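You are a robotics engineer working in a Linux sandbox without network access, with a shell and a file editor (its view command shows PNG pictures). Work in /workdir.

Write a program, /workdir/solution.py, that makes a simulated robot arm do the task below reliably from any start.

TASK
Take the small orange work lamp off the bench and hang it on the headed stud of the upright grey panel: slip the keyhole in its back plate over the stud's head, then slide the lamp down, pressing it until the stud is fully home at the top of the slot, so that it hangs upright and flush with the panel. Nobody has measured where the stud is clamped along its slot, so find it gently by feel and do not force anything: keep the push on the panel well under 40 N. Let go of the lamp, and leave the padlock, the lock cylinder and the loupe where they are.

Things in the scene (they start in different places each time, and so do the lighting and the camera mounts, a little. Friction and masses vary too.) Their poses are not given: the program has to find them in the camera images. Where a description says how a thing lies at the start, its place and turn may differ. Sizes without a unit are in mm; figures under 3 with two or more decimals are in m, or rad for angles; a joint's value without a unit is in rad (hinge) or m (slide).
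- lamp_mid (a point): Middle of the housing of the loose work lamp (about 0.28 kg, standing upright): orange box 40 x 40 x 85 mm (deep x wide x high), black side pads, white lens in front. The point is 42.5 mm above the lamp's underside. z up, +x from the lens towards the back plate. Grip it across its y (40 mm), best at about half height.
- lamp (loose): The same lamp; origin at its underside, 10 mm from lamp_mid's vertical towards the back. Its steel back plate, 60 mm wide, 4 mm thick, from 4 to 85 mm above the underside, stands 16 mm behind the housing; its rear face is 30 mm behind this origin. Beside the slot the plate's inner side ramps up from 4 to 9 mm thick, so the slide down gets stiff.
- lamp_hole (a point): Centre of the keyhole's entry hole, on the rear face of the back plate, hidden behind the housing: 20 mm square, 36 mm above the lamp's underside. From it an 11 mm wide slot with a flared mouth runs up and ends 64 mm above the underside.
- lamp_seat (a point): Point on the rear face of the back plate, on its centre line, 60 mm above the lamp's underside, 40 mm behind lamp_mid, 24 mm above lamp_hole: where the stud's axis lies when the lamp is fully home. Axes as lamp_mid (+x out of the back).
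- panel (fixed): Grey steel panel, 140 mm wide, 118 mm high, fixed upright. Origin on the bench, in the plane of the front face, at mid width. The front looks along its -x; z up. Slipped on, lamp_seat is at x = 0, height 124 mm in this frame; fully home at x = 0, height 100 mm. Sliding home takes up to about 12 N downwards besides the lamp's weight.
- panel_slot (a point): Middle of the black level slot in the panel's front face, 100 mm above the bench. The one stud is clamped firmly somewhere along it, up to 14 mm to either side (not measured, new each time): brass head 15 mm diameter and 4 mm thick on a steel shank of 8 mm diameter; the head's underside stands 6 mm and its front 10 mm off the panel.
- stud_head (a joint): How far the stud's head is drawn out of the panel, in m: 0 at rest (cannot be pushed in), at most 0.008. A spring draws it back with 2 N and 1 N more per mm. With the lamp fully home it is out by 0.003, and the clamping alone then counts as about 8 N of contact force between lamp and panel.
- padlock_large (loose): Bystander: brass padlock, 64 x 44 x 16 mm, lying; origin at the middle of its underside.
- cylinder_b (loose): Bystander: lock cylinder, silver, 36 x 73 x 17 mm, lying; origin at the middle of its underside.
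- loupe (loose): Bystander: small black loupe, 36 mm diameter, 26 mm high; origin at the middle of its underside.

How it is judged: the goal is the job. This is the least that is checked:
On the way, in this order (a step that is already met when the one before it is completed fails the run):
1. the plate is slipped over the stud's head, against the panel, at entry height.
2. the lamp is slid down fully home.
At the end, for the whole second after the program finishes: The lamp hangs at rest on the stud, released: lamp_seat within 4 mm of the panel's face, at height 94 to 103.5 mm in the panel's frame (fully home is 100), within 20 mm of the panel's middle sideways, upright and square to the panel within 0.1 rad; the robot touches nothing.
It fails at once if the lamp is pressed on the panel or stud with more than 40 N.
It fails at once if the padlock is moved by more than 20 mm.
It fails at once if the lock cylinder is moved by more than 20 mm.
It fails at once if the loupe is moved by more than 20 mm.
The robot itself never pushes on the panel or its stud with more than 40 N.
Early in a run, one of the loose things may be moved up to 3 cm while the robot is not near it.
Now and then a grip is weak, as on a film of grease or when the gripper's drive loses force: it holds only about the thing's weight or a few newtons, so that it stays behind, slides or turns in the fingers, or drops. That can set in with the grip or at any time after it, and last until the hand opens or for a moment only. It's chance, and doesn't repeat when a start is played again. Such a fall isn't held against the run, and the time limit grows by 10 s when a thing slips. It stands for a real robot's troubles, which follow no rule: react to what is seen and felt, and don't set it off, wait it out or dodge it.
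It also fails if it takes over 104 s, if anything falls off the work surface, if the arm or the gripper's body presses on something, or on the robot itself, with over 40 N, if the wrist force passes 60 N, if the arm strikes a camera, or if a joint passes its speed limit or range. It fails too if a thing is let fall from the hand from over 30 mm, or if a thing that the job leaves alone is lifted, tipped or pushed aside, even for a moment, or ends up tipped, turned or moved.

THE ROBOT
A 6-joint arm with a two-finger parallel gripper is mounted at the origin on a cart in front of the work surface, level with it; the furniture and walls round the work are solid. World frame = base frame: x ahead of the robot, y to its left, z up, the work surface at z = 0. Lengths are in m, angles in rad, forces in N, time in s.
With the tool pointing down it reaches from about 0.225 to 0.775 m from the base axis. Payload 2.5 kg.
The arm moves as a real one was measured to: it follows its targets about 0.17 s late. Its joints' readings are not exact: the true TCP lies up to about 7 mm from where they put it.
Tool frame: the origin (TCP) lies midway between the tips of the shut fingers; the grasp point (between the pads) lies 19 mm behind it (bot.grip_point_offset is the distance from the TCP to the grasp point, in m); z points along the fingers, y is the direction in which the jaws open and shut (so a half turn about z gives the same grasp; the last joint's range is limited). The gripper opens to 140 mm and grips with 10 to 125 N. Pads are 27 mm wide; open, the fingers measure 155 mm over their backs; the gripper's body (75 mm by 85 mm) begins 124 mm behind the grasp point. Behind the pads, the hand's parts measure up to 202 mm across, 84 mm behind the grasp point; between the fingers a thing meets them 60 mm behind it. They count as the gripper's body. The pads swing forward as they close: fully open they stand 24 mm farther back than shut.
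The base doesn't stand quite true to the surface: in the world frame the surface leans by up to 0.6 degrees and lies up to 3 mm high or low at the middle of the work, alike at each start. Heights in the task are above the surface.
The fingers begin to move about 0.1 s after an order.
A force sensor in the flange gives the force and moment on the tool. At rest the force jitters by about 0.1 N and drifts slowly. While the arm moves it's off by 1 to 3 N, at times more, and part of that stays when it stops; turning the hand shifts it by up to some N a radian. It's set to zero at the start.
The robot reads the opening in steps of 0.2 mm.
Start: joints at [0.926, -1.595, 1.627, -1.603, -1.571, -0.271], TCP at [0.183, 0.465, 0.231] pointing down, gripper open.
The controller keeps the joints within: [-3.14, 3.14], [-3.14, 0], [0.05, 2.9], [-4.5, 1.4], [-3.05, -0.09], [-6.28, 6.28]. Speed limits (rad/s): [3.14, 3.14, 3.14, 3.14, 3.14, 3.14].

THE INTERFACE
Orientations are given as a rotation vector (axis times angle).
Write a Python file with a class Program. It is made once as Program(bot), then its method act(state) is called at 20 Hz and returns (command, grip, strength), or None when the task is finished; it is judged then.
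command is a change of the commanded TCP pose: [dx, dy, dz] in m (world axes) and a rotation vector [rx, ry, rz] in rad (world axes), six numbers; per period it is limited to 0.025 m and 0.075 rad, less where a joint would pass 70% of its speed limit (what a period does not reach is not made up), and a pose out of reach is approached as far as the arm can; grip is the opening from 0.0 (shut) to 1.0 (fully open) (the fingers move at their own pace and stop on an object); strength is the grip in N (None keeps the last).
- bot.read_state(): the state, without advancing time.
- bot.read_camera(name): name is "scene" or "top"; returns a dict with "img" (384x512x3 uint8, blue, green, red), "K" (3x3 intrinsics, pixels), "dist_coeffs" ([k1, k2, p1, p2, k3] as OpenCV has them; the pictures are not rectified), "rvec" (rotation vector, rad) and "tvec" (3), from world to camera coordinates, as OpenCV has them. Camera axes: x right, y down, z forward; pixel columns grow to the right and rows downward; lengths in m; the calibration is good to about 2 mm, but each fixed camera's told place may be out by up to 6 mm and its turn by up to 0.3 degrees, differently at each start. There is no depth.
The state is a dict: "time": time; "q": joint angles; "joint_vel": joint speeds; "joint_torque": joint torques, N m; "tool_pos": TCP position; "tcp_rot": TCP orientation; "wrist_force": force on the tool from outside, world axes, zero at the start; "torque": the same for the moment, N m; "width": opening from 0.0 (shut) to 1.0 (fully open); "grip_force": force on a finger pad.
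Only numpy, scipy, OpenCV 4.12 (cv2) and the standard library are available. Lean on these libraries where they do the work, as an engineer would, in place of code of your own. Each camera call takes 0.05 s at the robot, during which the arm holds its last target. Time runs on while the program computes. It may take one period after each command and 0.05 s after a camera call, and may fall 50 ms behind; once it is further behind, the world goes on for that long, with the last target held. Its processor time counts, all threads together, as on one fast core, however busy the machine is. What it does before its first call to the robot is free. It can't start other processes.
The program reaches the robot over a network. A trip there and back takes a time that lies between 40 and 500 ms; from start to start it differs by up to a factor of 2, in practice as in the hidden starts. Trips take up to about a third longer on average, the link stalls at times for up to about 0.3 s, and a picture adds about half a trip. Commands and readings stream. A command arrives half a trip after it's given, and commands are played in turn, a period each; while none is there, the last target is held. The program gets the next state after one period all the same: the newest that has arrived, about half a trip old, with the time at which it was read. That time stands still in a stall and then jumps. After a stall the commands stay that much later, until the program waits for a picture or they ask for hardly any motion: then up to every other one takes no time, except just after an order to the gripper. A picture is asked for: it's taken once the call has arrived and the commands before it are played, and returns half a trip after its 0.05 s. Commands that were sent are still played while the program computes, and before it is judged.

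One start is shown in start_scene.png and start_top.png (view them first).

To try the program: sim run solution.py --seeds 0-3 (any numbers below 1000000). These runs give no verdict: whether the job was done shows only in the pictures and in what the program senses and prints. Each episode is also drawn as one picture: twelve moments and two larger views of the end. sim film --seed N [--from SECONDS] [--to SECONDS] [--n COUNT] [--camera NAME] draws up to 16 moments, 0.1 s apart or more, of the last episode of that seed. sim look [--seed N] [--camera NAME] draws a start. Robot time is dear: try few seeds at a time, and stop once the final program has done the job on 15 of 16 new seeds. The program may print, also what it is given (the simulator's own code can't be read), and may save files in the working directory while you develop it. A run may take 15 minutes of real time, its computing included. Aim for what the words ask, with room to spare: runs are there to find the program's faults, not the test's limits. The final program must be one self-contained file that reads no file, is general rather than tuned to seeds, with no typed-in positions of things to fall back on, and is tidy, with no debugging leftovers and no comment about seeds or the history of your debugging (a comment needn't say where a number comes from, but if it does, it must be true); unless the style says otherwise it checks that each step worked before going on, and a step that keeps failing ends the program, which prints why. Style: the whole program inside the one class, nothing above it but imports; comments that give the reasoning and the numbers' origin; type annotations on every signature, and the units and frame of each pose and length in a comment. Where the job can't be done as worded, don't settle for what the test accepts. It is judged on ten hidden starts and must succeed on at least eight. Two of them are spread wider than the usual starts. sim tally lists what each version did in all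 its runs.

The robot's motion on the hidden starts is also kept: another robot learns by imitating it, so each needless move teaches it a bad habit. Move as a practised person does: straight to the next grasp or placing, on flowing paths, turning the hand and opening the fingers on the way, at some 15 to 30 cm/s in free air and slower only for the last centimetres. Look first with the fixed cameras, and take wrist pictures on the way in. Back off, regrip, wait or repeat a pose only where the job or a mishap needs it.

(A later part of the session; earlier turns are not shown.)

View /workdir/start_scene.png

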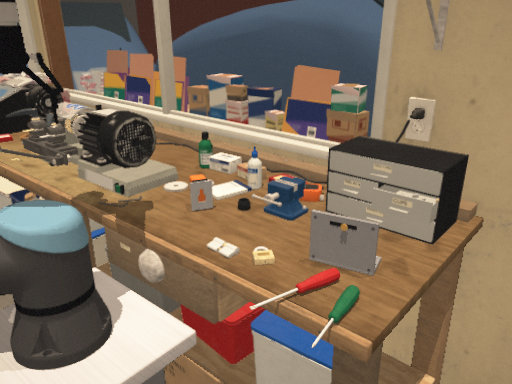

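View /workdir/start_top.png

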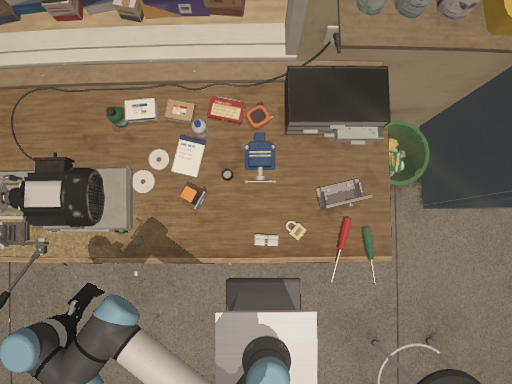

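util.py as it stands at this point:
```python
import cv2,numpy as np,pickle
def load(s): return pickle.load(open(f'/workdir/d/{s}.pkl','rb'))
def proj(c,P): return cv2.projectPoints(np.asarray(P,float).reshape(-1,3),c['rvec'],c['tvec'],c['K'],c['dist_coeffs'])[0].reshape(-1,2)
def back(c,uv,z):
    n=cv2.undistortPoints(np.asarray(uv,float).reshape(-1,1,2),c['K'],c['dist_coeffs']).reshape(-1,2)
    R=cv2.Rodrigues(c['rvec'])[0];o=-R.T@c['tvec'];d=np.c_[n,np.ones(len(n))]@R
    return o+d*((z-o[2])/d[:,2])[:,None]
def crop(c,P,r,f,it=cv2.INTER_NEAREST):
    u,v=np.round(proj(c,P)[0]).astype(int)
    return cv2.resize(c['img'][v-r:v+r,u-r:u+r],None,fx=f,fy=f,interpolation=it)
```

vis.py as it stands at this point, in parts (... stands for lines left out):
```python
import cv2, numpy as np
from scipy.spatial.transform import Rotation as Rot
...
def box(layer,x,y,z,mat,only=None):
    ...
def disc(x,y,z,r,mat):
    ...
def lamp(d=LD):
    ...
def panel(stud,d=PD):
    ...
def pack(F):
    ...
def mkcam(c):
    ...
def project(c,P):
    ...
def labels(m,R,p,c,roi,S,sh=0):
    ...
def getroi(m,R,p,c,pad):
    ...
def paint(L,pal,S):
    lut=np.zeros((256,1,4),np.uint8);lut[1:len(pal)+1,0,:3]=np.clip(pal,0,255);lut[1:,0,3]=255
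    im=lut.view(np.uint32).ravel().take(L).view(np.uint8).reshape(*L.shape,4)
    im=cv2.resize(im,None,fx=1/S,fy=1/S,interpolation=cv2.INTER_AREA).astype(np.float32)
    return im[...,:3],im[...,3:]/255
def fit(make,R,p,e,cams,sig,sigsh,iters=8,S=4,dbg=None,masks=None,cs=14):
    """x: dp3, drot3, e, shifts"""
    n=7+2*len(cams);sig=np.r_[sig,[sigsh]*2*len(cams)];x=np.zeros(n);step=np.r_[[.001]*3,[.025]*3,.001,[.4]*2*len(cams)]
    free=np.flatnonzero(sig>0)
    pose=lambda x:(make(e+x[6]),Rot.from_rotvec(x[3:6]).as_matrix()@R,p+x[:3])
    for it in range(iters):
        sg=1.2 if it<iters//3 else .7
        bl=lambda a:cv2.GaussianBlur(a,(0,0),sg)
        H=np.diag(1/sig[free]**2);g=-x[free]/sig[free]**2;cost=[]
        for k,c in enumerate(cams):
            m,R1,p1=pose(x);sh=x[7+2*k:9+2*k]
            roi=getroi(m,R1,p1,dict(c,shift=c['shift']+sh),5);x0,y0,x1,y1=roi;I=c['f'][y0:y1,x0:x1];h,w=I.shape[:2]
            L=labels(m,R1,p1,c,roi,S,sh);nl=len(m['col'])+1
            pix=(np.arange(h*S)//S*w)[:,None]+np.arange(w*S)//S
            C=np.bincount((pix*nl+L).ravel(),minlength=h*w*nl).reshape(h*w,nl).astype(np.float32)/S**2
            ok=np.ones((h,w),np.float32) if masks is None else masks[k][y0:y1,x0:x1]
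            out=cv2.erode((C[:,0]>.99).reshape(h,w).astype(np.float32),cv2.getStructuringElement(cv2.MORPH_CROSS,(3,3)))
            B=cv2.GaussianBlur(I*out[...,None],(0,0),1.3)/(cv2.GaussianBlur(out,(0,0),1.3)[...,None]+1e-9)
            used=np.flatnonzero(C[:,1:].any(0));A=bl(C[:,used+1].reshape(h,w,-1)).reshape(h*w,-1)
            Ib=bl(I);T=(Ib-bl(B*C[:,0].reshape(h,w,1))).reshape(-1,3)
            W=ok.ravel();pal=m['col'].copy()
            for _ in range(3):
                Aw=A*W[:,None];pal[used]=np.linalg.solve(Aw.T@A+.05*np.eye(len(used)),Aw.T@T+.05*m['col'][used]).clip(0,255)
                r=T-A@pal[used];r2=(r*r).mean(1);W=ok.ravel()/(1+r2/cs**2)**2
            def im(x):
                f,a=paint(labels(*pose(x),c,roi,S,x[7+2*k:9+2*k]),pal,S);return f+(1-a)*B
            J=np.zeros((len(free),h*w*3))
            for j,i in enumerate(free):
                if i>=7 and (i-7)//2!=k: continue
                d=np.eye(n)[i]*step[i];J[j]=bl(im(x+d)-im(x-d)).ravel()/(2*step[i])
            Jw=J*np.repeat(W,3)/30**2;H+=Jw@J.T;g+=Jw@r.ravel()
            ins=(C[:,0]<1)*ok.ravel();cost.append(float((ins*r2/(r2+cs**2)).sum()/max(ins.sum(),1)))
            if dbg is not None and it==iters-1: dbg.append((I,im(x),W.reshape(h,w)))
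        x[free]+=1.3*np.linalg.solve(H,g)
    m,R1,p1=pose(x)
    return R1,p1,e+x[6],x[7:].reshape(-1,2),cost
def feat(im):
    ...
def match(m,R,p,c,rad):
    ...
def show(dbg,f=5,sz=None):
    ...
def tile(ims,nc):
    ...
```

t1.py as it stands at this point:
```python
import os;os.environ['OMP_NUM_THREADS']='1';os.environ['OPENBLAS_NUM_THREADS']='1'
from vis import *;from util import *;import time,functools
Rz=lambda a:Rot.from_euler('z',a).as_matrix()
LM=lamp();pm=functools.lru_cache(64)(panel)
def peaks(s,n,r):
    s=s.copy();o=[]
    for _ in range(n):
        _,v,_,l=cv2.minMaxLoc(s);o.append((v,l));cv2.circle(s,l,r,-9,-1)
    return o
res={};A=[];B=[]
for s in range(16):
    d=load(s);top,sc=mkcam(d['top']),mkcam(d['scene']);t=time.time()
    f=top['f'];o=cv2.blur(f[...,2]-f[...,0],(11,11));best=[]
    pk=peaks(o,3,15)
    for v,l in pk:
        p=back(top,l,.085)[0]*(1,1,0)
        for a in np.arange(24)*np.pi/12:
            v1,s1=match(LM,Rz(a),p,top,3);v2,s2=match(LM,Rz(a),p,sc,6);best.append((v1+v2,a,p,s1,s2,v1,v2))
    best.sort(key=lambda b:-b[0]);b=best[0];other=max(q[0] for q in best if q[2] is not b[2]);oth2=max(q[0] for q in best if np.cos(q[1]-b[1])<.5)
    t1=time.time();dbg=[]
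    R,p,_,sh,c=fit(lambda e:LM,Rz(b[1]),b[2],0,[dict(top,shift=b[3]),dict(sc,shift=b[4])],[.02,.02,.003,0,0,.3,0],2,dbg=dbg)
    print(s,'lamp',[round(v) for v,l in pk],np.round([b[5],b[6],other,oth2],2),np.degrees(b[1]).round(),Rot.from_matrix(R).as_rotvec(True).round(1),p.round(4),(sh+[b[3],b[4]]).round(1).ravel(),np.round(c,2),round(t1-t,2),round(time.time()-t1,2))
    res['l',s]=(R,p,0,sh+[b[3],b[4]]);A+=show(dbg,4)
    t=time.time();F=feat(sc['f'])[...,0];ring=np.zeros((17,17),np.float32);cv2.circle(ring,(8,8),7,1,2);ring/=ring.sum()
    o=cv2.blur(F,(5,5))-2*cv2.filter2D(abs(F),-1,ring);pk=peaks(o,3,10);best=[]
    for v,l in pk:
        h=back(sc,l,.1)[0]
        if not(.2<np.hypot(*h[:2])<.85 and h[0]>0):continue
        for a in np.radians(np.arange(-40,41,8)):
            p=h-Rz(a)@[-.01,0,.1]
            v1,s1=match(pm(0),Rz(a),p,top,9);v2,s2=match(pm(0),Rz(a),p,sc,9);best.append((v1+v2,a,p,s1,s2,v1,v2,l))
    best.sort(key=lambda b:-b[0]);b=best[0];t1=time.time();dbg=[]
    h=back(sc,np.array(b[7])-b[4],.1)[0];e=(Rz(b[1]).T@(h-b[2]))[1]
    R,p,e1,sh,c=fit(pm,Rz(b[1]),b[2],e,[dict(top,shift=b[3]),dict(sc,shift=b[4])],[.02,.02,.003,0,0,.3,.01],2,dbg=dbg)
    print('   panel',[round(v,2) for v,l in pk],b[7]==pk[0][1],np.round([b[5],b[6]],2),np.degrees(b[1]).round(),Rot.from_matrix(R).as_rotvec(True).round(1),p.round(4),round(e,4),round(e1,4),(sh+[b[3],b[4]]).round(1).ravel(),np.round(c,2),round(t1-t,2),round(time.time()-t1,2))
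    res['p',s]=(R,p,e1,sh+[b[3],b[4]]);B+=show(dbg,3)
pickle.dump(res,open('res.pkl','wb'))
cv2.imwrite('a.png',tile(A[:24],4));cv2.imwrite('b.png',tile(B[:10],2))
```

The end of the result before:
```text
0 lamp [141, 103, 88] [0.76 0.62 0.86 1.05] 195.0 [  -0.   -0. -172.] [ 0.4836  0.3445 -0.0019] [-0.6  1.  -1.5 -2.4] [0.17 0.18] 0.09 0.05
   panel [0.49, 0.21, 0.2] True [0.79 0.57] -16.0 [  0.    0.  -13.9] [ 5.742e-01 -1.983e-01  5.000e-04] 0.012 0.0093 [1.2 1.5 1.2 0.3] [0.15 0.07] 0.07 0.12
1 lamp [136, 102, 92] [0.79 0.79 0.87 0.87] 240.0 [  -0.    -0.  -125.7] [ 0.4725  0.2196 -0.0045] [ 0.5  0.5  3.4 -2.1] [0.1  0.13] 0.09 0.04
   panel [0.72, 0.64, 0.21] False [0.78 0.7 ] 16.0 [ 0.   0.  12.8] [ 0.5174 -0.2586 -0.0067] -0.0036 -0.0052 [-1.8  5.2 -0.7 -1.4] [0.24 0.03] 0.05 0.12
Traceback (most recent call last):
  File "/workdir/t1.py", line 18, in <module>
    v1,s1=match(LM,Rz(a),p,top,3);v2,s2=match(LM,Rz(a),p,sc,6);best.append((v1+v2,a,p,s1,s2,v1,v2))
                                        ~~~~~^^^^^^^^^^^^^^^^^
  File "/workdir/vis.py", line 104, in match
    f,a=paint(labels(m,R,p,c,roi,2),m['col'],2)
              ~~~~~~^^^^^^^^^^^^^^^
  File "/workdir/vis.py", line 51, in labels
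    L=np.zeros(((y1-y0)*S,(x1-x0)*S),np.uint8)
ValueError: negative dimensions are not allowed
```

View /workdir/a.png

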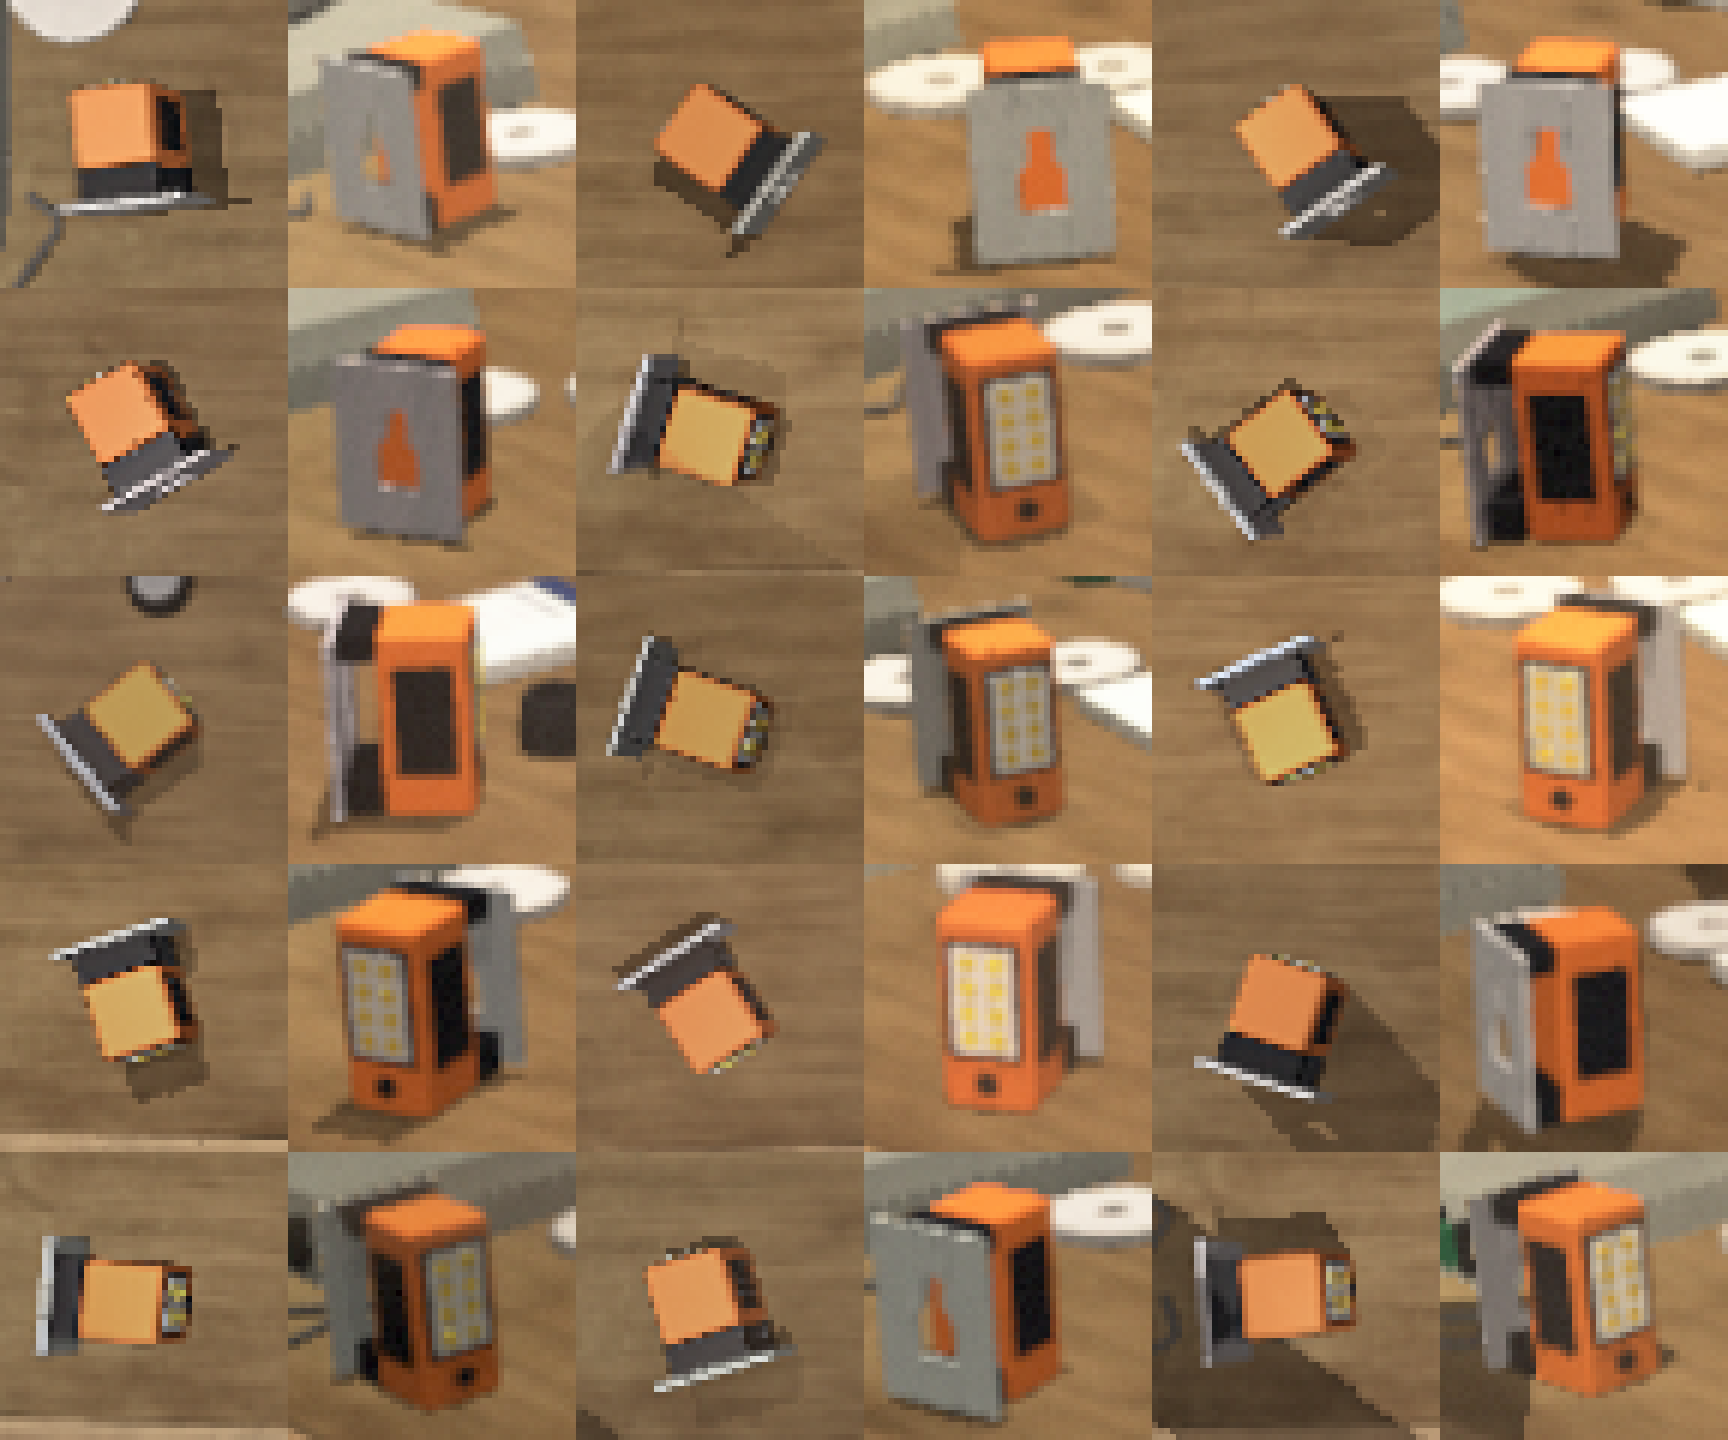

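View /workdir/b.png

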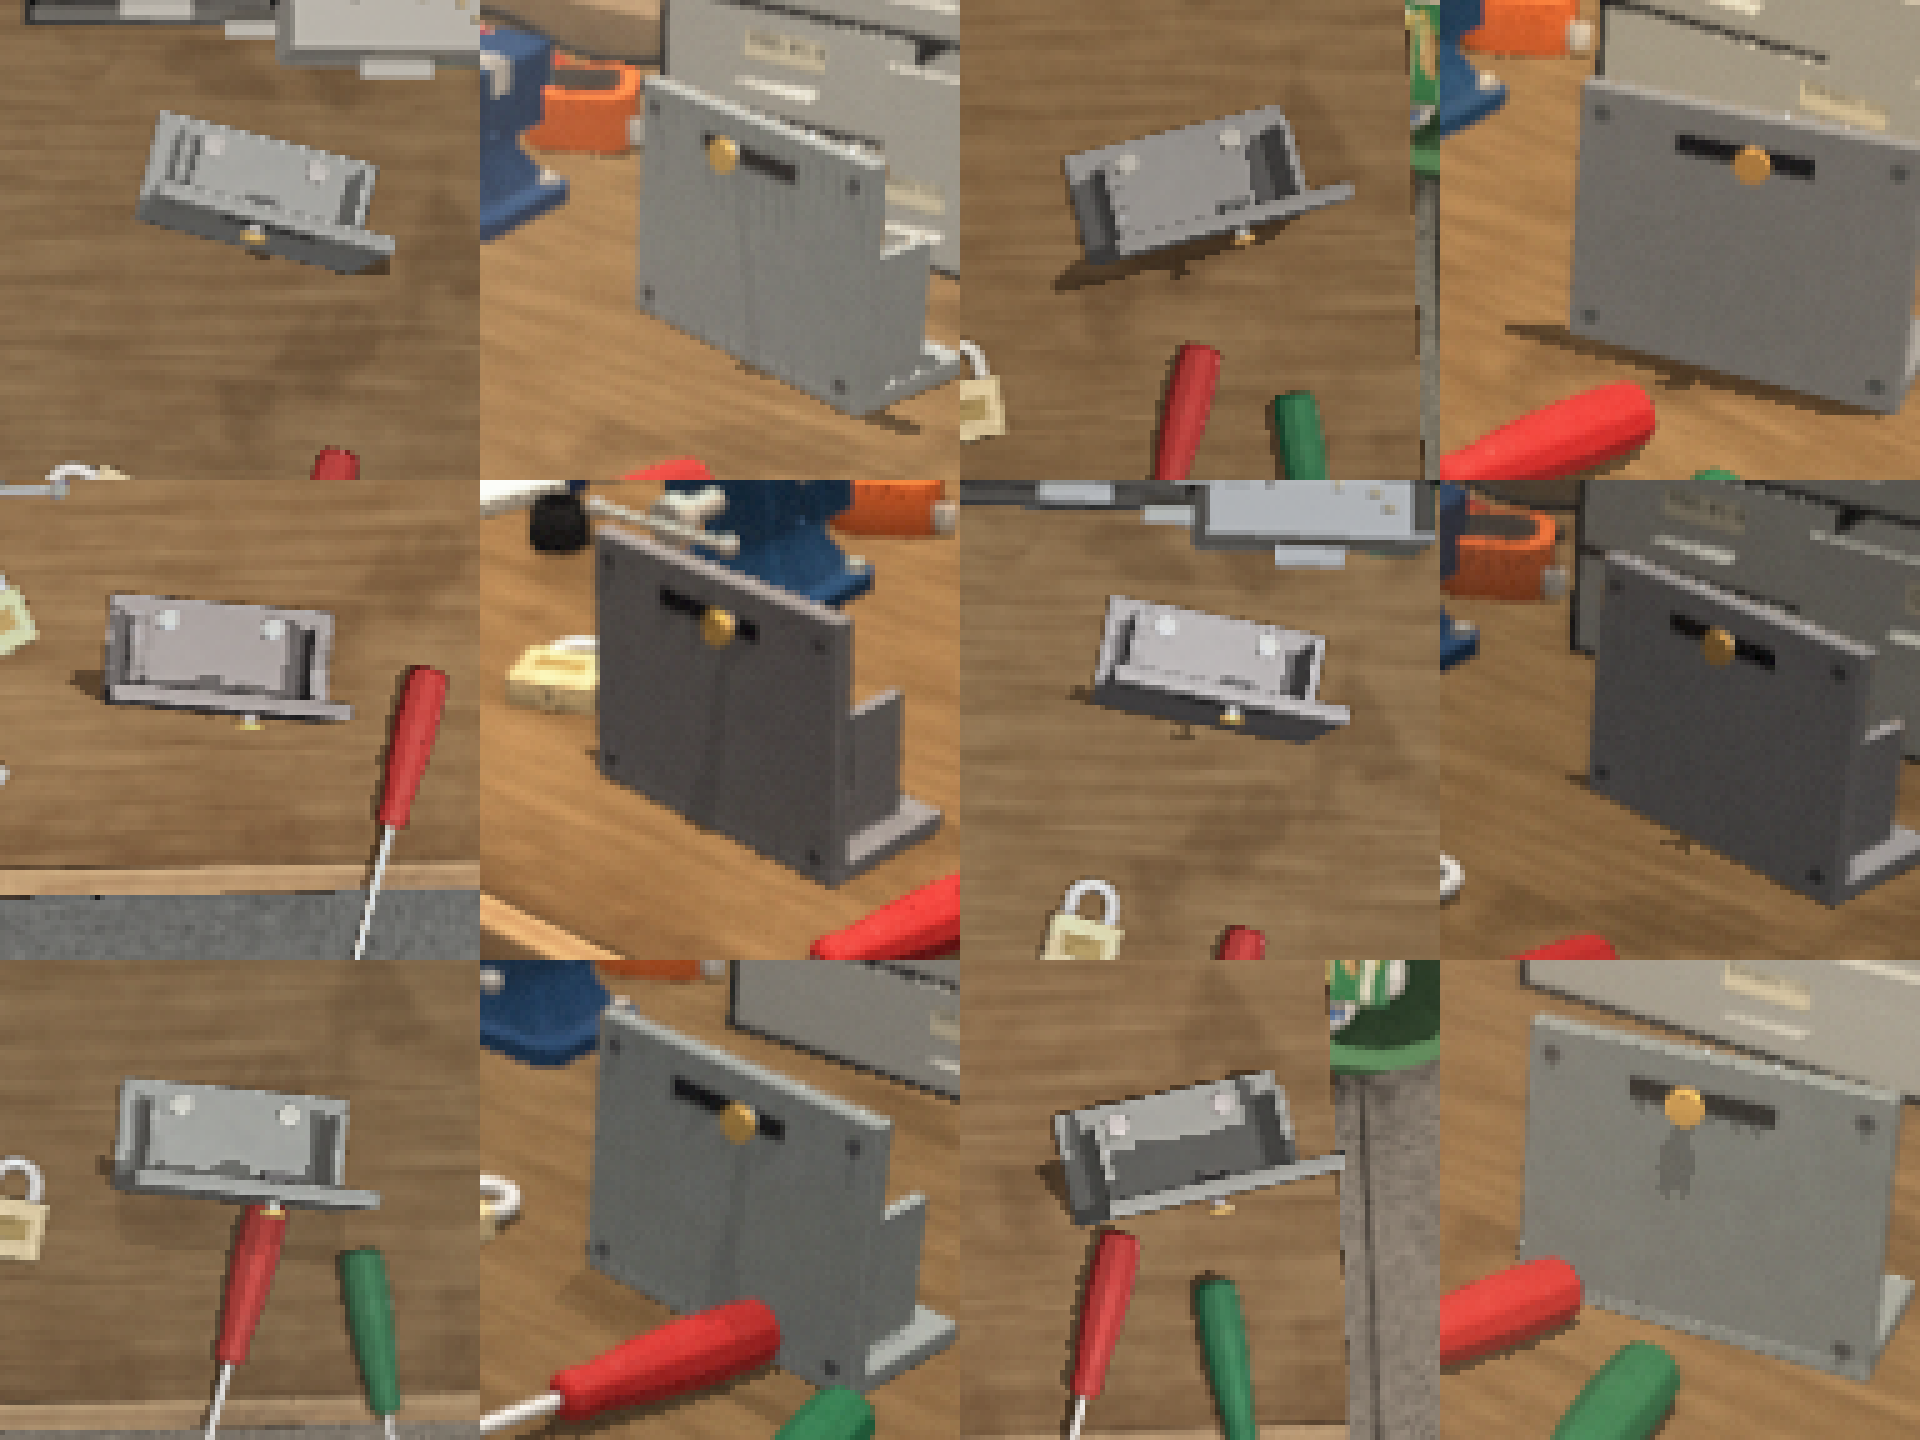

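```bash
cd /workdir; python3 - <<'E'
s=open('vis.py').read()
s=s.replace("masks=None,cs=14):","masks=None,cs=14,sh0=None):").replace("    free=np.flatnonzero(sig>0)\n","    free=np.flatnonzero(sig>0)\n    if sh0 is not None:x[7:]=np.ravel(sh0)\n")
open('vis.py','w').write(s)
s=open('t1.py').read()
s=s.replace("[dict(top,shift=b[3]),dict(sc,shift=b[4])]","[top,sc]").replace("dbg=dbg)","dbg=dbg,sh0=[b[3],b[4]])").replace("sh+[b[3],b[4]]","sh")
s=s.replace("*(1,1,0)\n","*(1,1,0)\n        if not(.2<np.hypot(*p[:2])<.78 and p[0]>0):continue\n").replace("max(q[0] for q in best if q[2] is not b[2])","max([0]+[q[0] for q in best if q[2] is not b[2]])")
open('t1.py','w').write(s)
E
python3 t1.py
```

View /workdir/a.png

View /workdir/b.png

```text
0 lamp [141, 103, 88] [0.76 0.62 0.86 1.05] 195.0 [  -0.   -0. -172.] [ 0.4829  0.3465 -0.0021] [ 0.1  0.8 -0.9 -2.4] [0.17 0.19] 0.09 0.05
   panel [0.49, 0.21, 0.2] True [0.79 0.57] -16.0 [  0.    0.  -13.9] [ 0.5717 -0.2025 -0.0028] 0.012 0.0092 [-0.1  0.5  0.2 -1.8] [0.15 0.07] 0.07 0.12
1 lamp [136, 102, 92] [0.79 0.79 0.87 0.87] 240.0 [  -0.    -0.  -125.7] [ 0.4736  0.2197 -0.0044] [ 0.5  0.8  3.1 -1.9] [0.1  0.13] 0.09 0.05
   panel [0.72, 0.64, 0.21] False [0.78 0.7 ] 16.0 [ 0.   0.  12.9] [ 0.5137 -0.2556 -0.0057] -0.0036 -0.0053 [-0.8  3.9  1.5 -1.1] [0.24 0.04] 0.05 0.12
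2 lamp [133, 114, 106] [0.75 0.74 0.82 0.85] 210.0 [  -0.    -0.  -146.5] [ 4.934e-01  2.065e-01 -4.000e-04] [ 0.6  0.4 -2.6 -0.7] [0.12 0.14] 0.06 0.04
   panel [0.81, 0.62, 0.5] False [0.78 0.54] -16.0 [  0.   0. -12.] [ 0.5478 -0.1439 -0.0026] 0.0073 0.0042 [ 2.  -5.   0.  -0.7] [0.4  0.08] 0.07 0.11
3 lamp [137, 110, 100] [0.8  0.75 0.9  0.9 ] 210.0 [  -0.    -0.  -149.8] [ 0.4593  0.2828 -0.0037] [ 1.5 -0.9 -0.  -1.3] [0.24 0.16] 0.06 0.04
   panel [0.86, 0.61, 0.4] False [0.72 0.63] 8.0 [0. 0. 4.] [ 0.5499 -0.2706 -0.0056] -0.005 -0.0089 [ 2.3  0.1 -1.  -1.8] [0.3  0.08] 0.07 0.12
4 lamp [116, 111, 101] [0.74 0.75 0.86 0.88] 75.0 [ 0.   0.  70.8] [ 0.3869  0.2506 -0.001 ] [ 0.8  0.1  0.2 -0.8] [0.26 0.26] 0.06 0.04
   panel [0.56, 0.2, 0.18] True [0.77 0.62] -16.0 [  0.    0.  -12.3] [ 0.5355 -0.2714  0.0021] 0.0035 0.0043 [ 0.6  3.5 -0.2  1.7] [0.32 0.06] 0.05 0.12
5 lamp [113, 108, 100] [0.68 0.77 0.88 0.97] 120.0 [  0.    0.  126.5] [ 0.403   0.269  -0.0024] [-0.1  1.3 -1.8 -0.4] [0.22 0.25] 0.06 0.05
   panel [0.6, 0.22, 0.19] True [0.77 0.41] -8.0 [ 0.   0.  -6.5] [ 0.4207 -0.1245 -0.0014] -0.016 -0.0129 [-0.8  2.1 -2.2 -1. ] [0.38 0.12] 0.05 0.11
6 lamp [101, 96, 94] [0.77 0.79 0.76 1.11] 135.0 [  0.    0.  131.8] [ 0.4964  0.1358 -0.0021] [ 1.   0.2 -1.2 -4.1] [0.14 0.27] 0.06 0.04
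   panel [0.58, 0.25, 0.22] True [0.77 0.58] -8.0 [ 0.   0.  -3.3] [ 0.4872 -0.2413 -0.0018] 0.01 0.0151 [ 3.   0.8 -0.7 -0.4] [0.27 0.05] 0.03 0.12
7 lamp [114, 98, 97] [0.75 0.71 0.75 0.93] 75.0 [ 0.   0.  70.1] [0.4873 0.2205 0.0012] [-0.6  0.3 -1.7  0.5] [0.23 0.26] 0.06 0.04
   panel [0.5, 0.39, 0.21] True [0.74 0.51] -8.0 [ 0.   0.  -7.9] [ 0.5291 -0.1612 -0.0043] -0.0015 -0.0043 [ 0.4  0.3 -0.5 -0.6] [0.2  0.07] 0.05 0.11
8 lamp [113, 109, 102] [0.57 0.73 0.75 0.68] 30.0 [ 0.   0.  23.9] [ 0.4229  0.1629 -0.0031] [ 0.   1.2 -0.2 -2.1] [0.23 0.33] 0.09 0.05
   panel [0.41, 0.18, 0.16] True [0.78 0.59] 8.0 [0. 0. 8.] [ 0.4831 -0.154  -0.0015] 0.0124 0.0115 [ 2.8  3.2  1.6 -0.2] [0.26 0.05] 0.03 0.11
9 lamp [113, 108, 92] [0.7  0.77 0.75 0.77] 15.0 [ 0.   0.  18.8] [ 0.3966  0.229  -0.005 ] [ 0.8  2.1 -4.7 -2.3] [0.19 0.26] 0.1 0.05
   panel [0.68, 0.31, 0.27] True [0.75 0.57] 8.0 [0.  0.  7.8] [ 0.5348 -0.1586 -0.0026] 0.0126 0.0066 [ 1.2 -0.3 -0.4 -1.7] [0.19 0.03] 0.07 0.11
10 lamp [133, 117, 111] [0.85 0.8  0.   1.02] 30.0 [ 0.   0.  31.7] [ 0.3925  0.1805 -0.0027] [ 0.7  1.9 -0.2 -3. ] [0.16 0.32] 0.03 0.05
   panel [0.48, 0.28, 0.16] True [0.8  0.56] -16.0 [  0.    0.  -10.2] [ 0.5067 -0.1938 -0.0028] 0.0043 0.0018 [ 1.9 -0.8  1.3 -1.8] [0.31 0.05] 0.07 0.12
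11 lamp [142, 102, 88] [0.84 0.78 0.72 1.12] 165.0 [  0.    0.  163.1] [ 0.4421  0.2218 -0.0058] [ 1.2  0.8  0.5 -2. ] [0.14 0.23] 0.09 0.05
   panel [0.65, 0.34, 0.27] True [0.8  0.52] -16.0 [  0.    0.  -14.1] [ 4.781e-01 -1.692e-01  4.000e-04] -0.001 -0.0083 [-0.5 -4.  -0.4 -0.4] [0.3  0.08] 0.05 0.12
12 lamp [126, 106, 105] [0.77 0.73 0.   0.92] 90.0 [ 0.   0.  87.1] [ 0.3839  0.2997 -0.0028] [ 0.7 -0.5  1.8  0.1] [0.24 0.24] 0.03 0.05
   panel [0.62, 0.26, 0.21] True [0.73 0.59] -8.0 [ 0.   0.  -9.4] [ 0.5794 -0.2245 -0.0015] -0.0047 -0.0037 [-0.2  3.4 -0.2  1. ] [0.2  0.05] 0.03 0.12
13 lamp [132, 94, 88] [0.84 0.74 0.77 1.06] 195.0 [  -0.    -0.  -163.7] [ 0.4046  0.2673 -0.0027] [ 1.9  1.4 -1.2 -0.6] [0.15 0.16] 0.09 0.05
   panel [0.66, 0.65, 0.37] True [0.76 0.51] -8.0 [ 0.   0.  -6.8] [ 0.4516 -0.2314 -0.0043] -0.0107 -0.0105 [ 0.2  2.1 -2.1 -1.2] [0.27 0.09] 0.07 0.12
14 lamp [142, 116, 105] [0.82 0.78 0.86 1.04] 90.0 [ 0.   0.  93.8] [ 0.3882  0.3194 -0.0026] [ 0.3  1.5 -0.6 -2.7] [0.26 0.29] 0.06 0.04
   panel [0.54, 0.19, 0.18] True [0.71 0.57] 8.0 [0.  0.  9.3] [ 0.4678 -0.295  -0.0026] -0.0 0.0044 [-0.4  1.6 -1.4 -0.3] [0.58 0.09] 0.05 0.13
15 lamp [105, 104, 95] [0.71 0.79 0.87 0.87] 30.0 [ 0.   0.  25.3] [ 0.4997  0.2038 -0.0013] [-0.3  0.9  1.7 -0.9] [0.23 0.3 ] 0.09 0.04
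   panel [0.71, 0.24, 0.23] True [0.76 0.62] -16.0 [  0.    0.  -13.6] [ 0.5737 -0.2764  0.0012] -0.0 0.0025 [-1.5 -1.  -0.6  1.5] [0.48 0.06] 0.03 0.13
```

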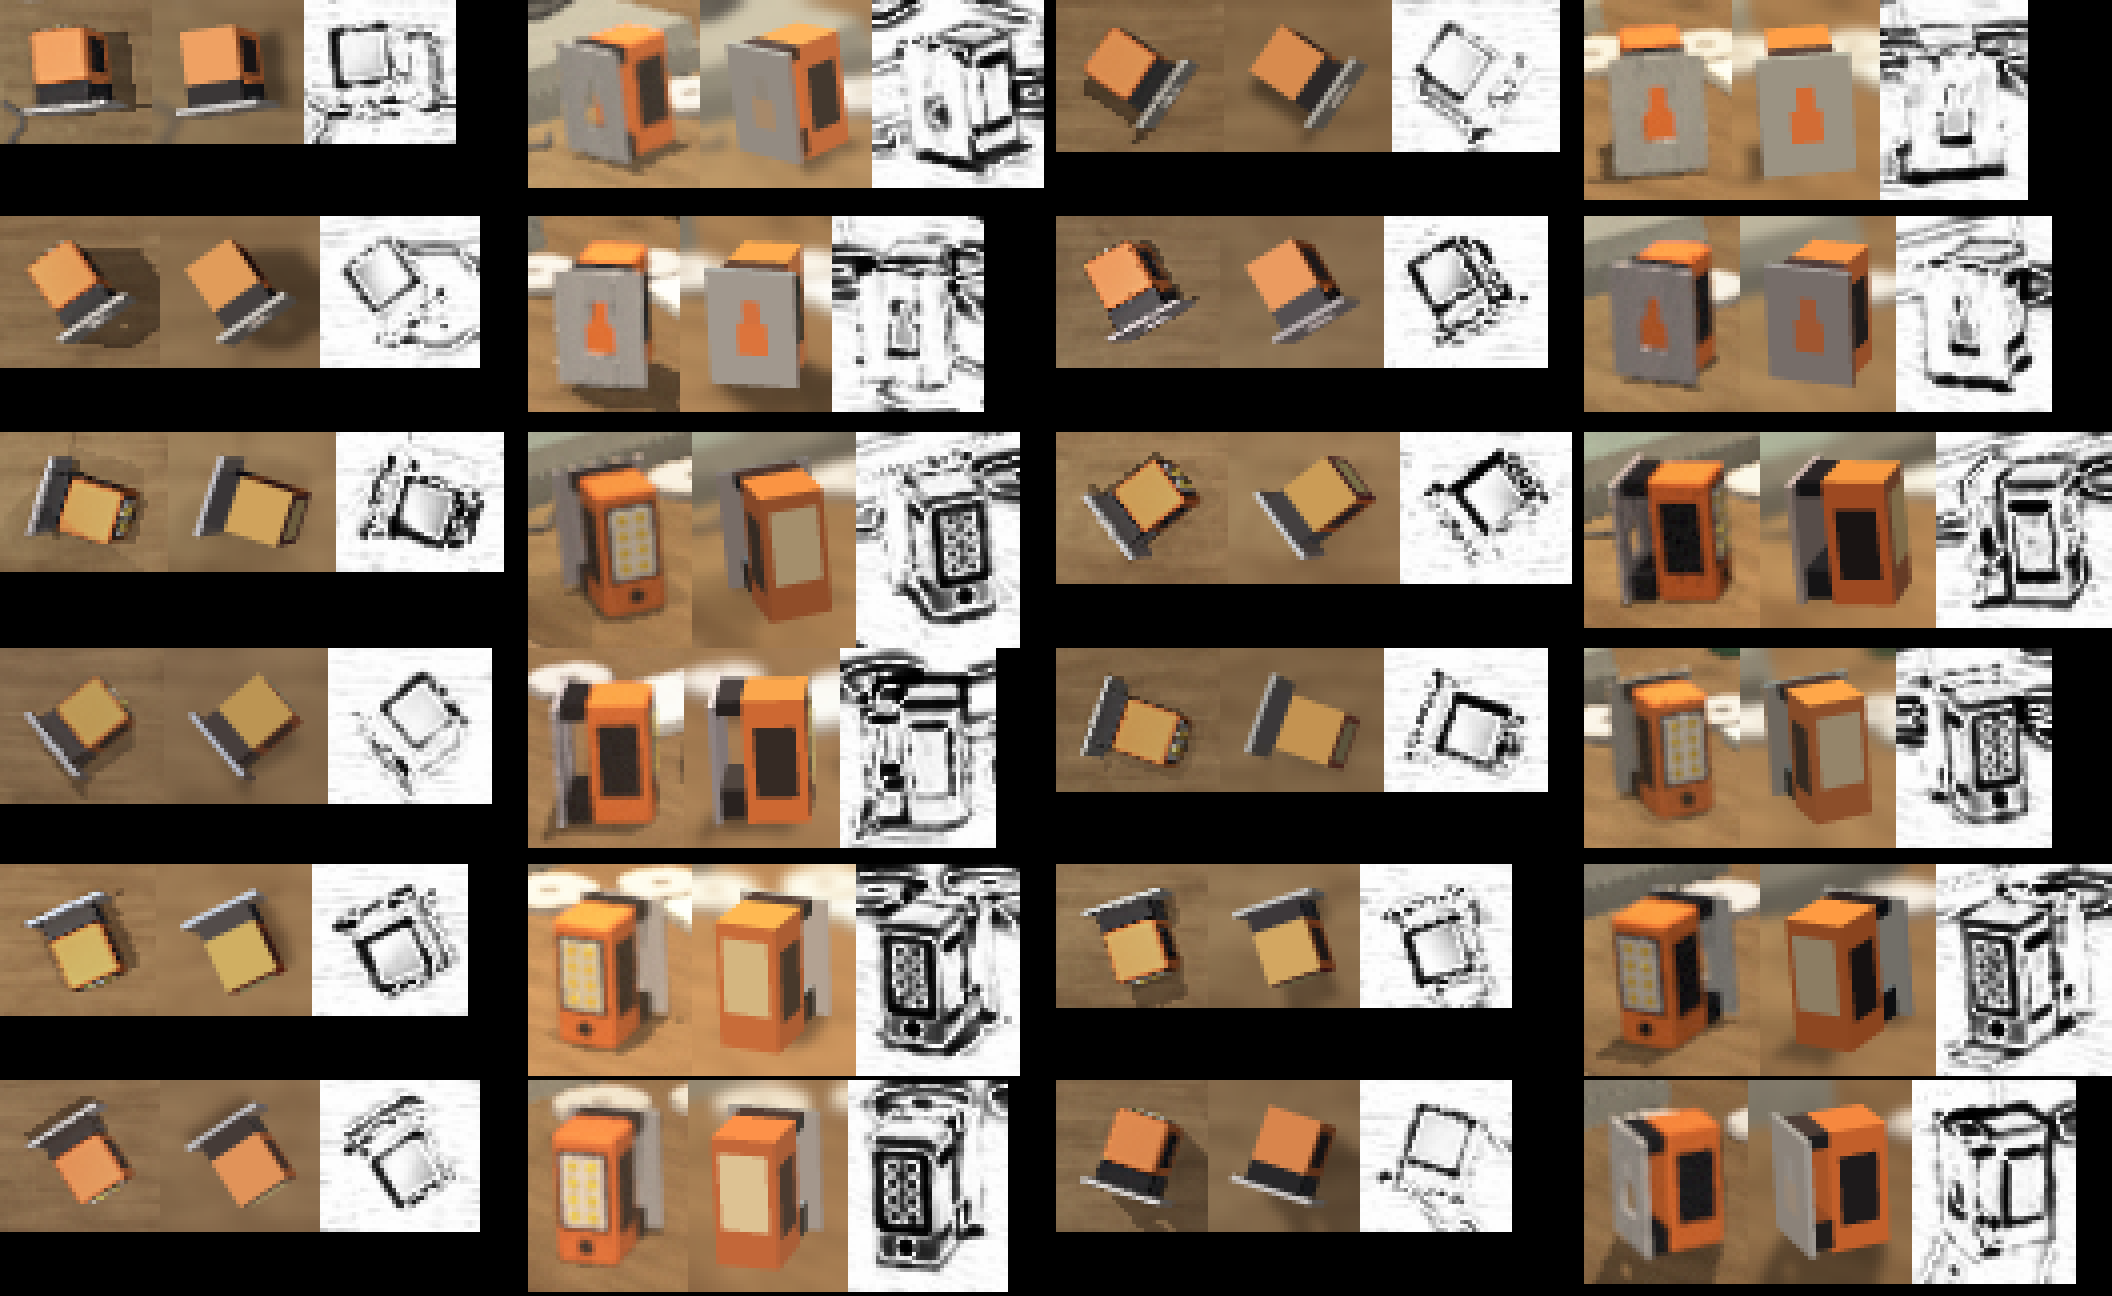

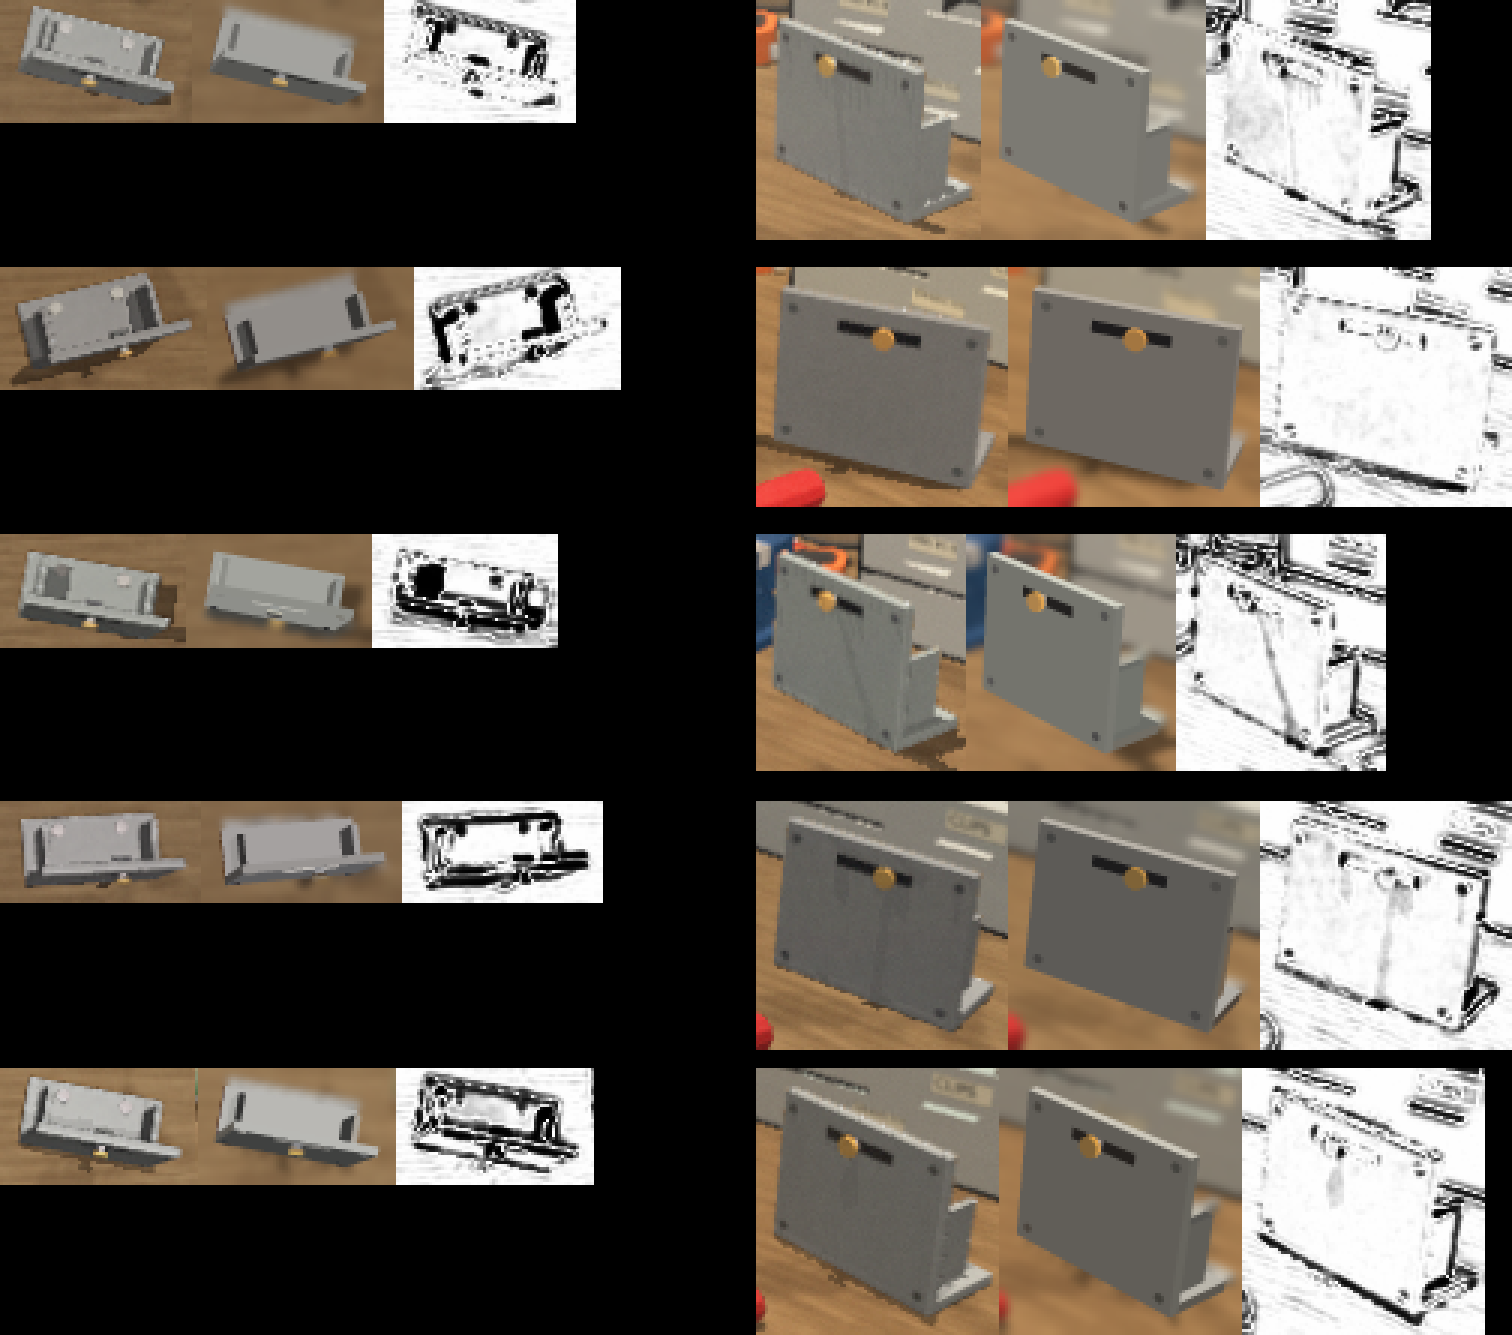

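```bash
cd /workdir; cat > t2.py <<'E'
from vis import *;from util import *
res=pickle.load(open('res.pkl','rb'))
def tex(kind,cam,seeds,fn,ar,br,f):
    o=[]
    a,b=np.meshgrid(np.arange(*ar,1/f),np.arange(br[1],br[0],-1/f))
    P=np.stack(fn(a,b),-1).reshape(-1,3)/1000
    for s in seeds:
        R,p,e,sh=res[kind,s];c=mkcam(load(s)[cam]);c['shift']=sh[int(cam=='scene')]
        uv=project(c,P@R.T+p).reshape(*a.shape,2).astype(np.float32)
        o.append(cv2.remap(c['f'],uv,None,cv2.INTER_CUBIC))
    im=np.mean(o,0).clip(0,255).astype(np.uint8)
    for v in range(-100,130,10):
        x=int((v-ar[0])*f);y=int((br[1]-v)*f)
        cv2.line(im,(x,0),(x,8),(0,255,0));cv2.putText(im,str(v),(x-8,20),0,.35,(0,255,0));cv2.line(im,(0,y),(8,y),(0,255,0));cv2.putText(im,str(v),(10,y+3),0,.35,(0,255,0))
    return im
k=lambda a,v:np.full_like(a,v)
A=[tex('l','scene',[4,7,8,9,10,12,14,15],lambda a,b:(k(a,-21),a,b),(-40,40),(-10,100),5),
tex('l','scene',[0,5,6,11],lambda a,b:(a,k(a,20),b),(-30,50),(-10,100),5),
tex('l','scene',[1,2,3,13],lambda a,b:(k(a,40),a,b),(-40,40),(-10,100),5),
tex('l','top',range(16),lambda a,b:(a,b,k(a,85)),(-30,50),(-40,40),5)]
g=[0,1,6,7,8,9,12]
B=[tex('p','scene',range(16),lambda a,b:(k(a,0),a,b),(-80,80),(-10,125),4),
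tex('p','scene',[0,2,5,7,10,11,13],lambda a,b:(a,k(a,-70),b),(-10,90),(-10,125),4),
tex('p','top',g,lambda a,b:(b,a,k(a,8)),(-90,90),(-20,80),4)]
a=tile(A,4);b=tile(B,3);cv2.imwrite('a.png',tile([a,b],1))
E
python3 t2.py
```

View /workdir/a.png

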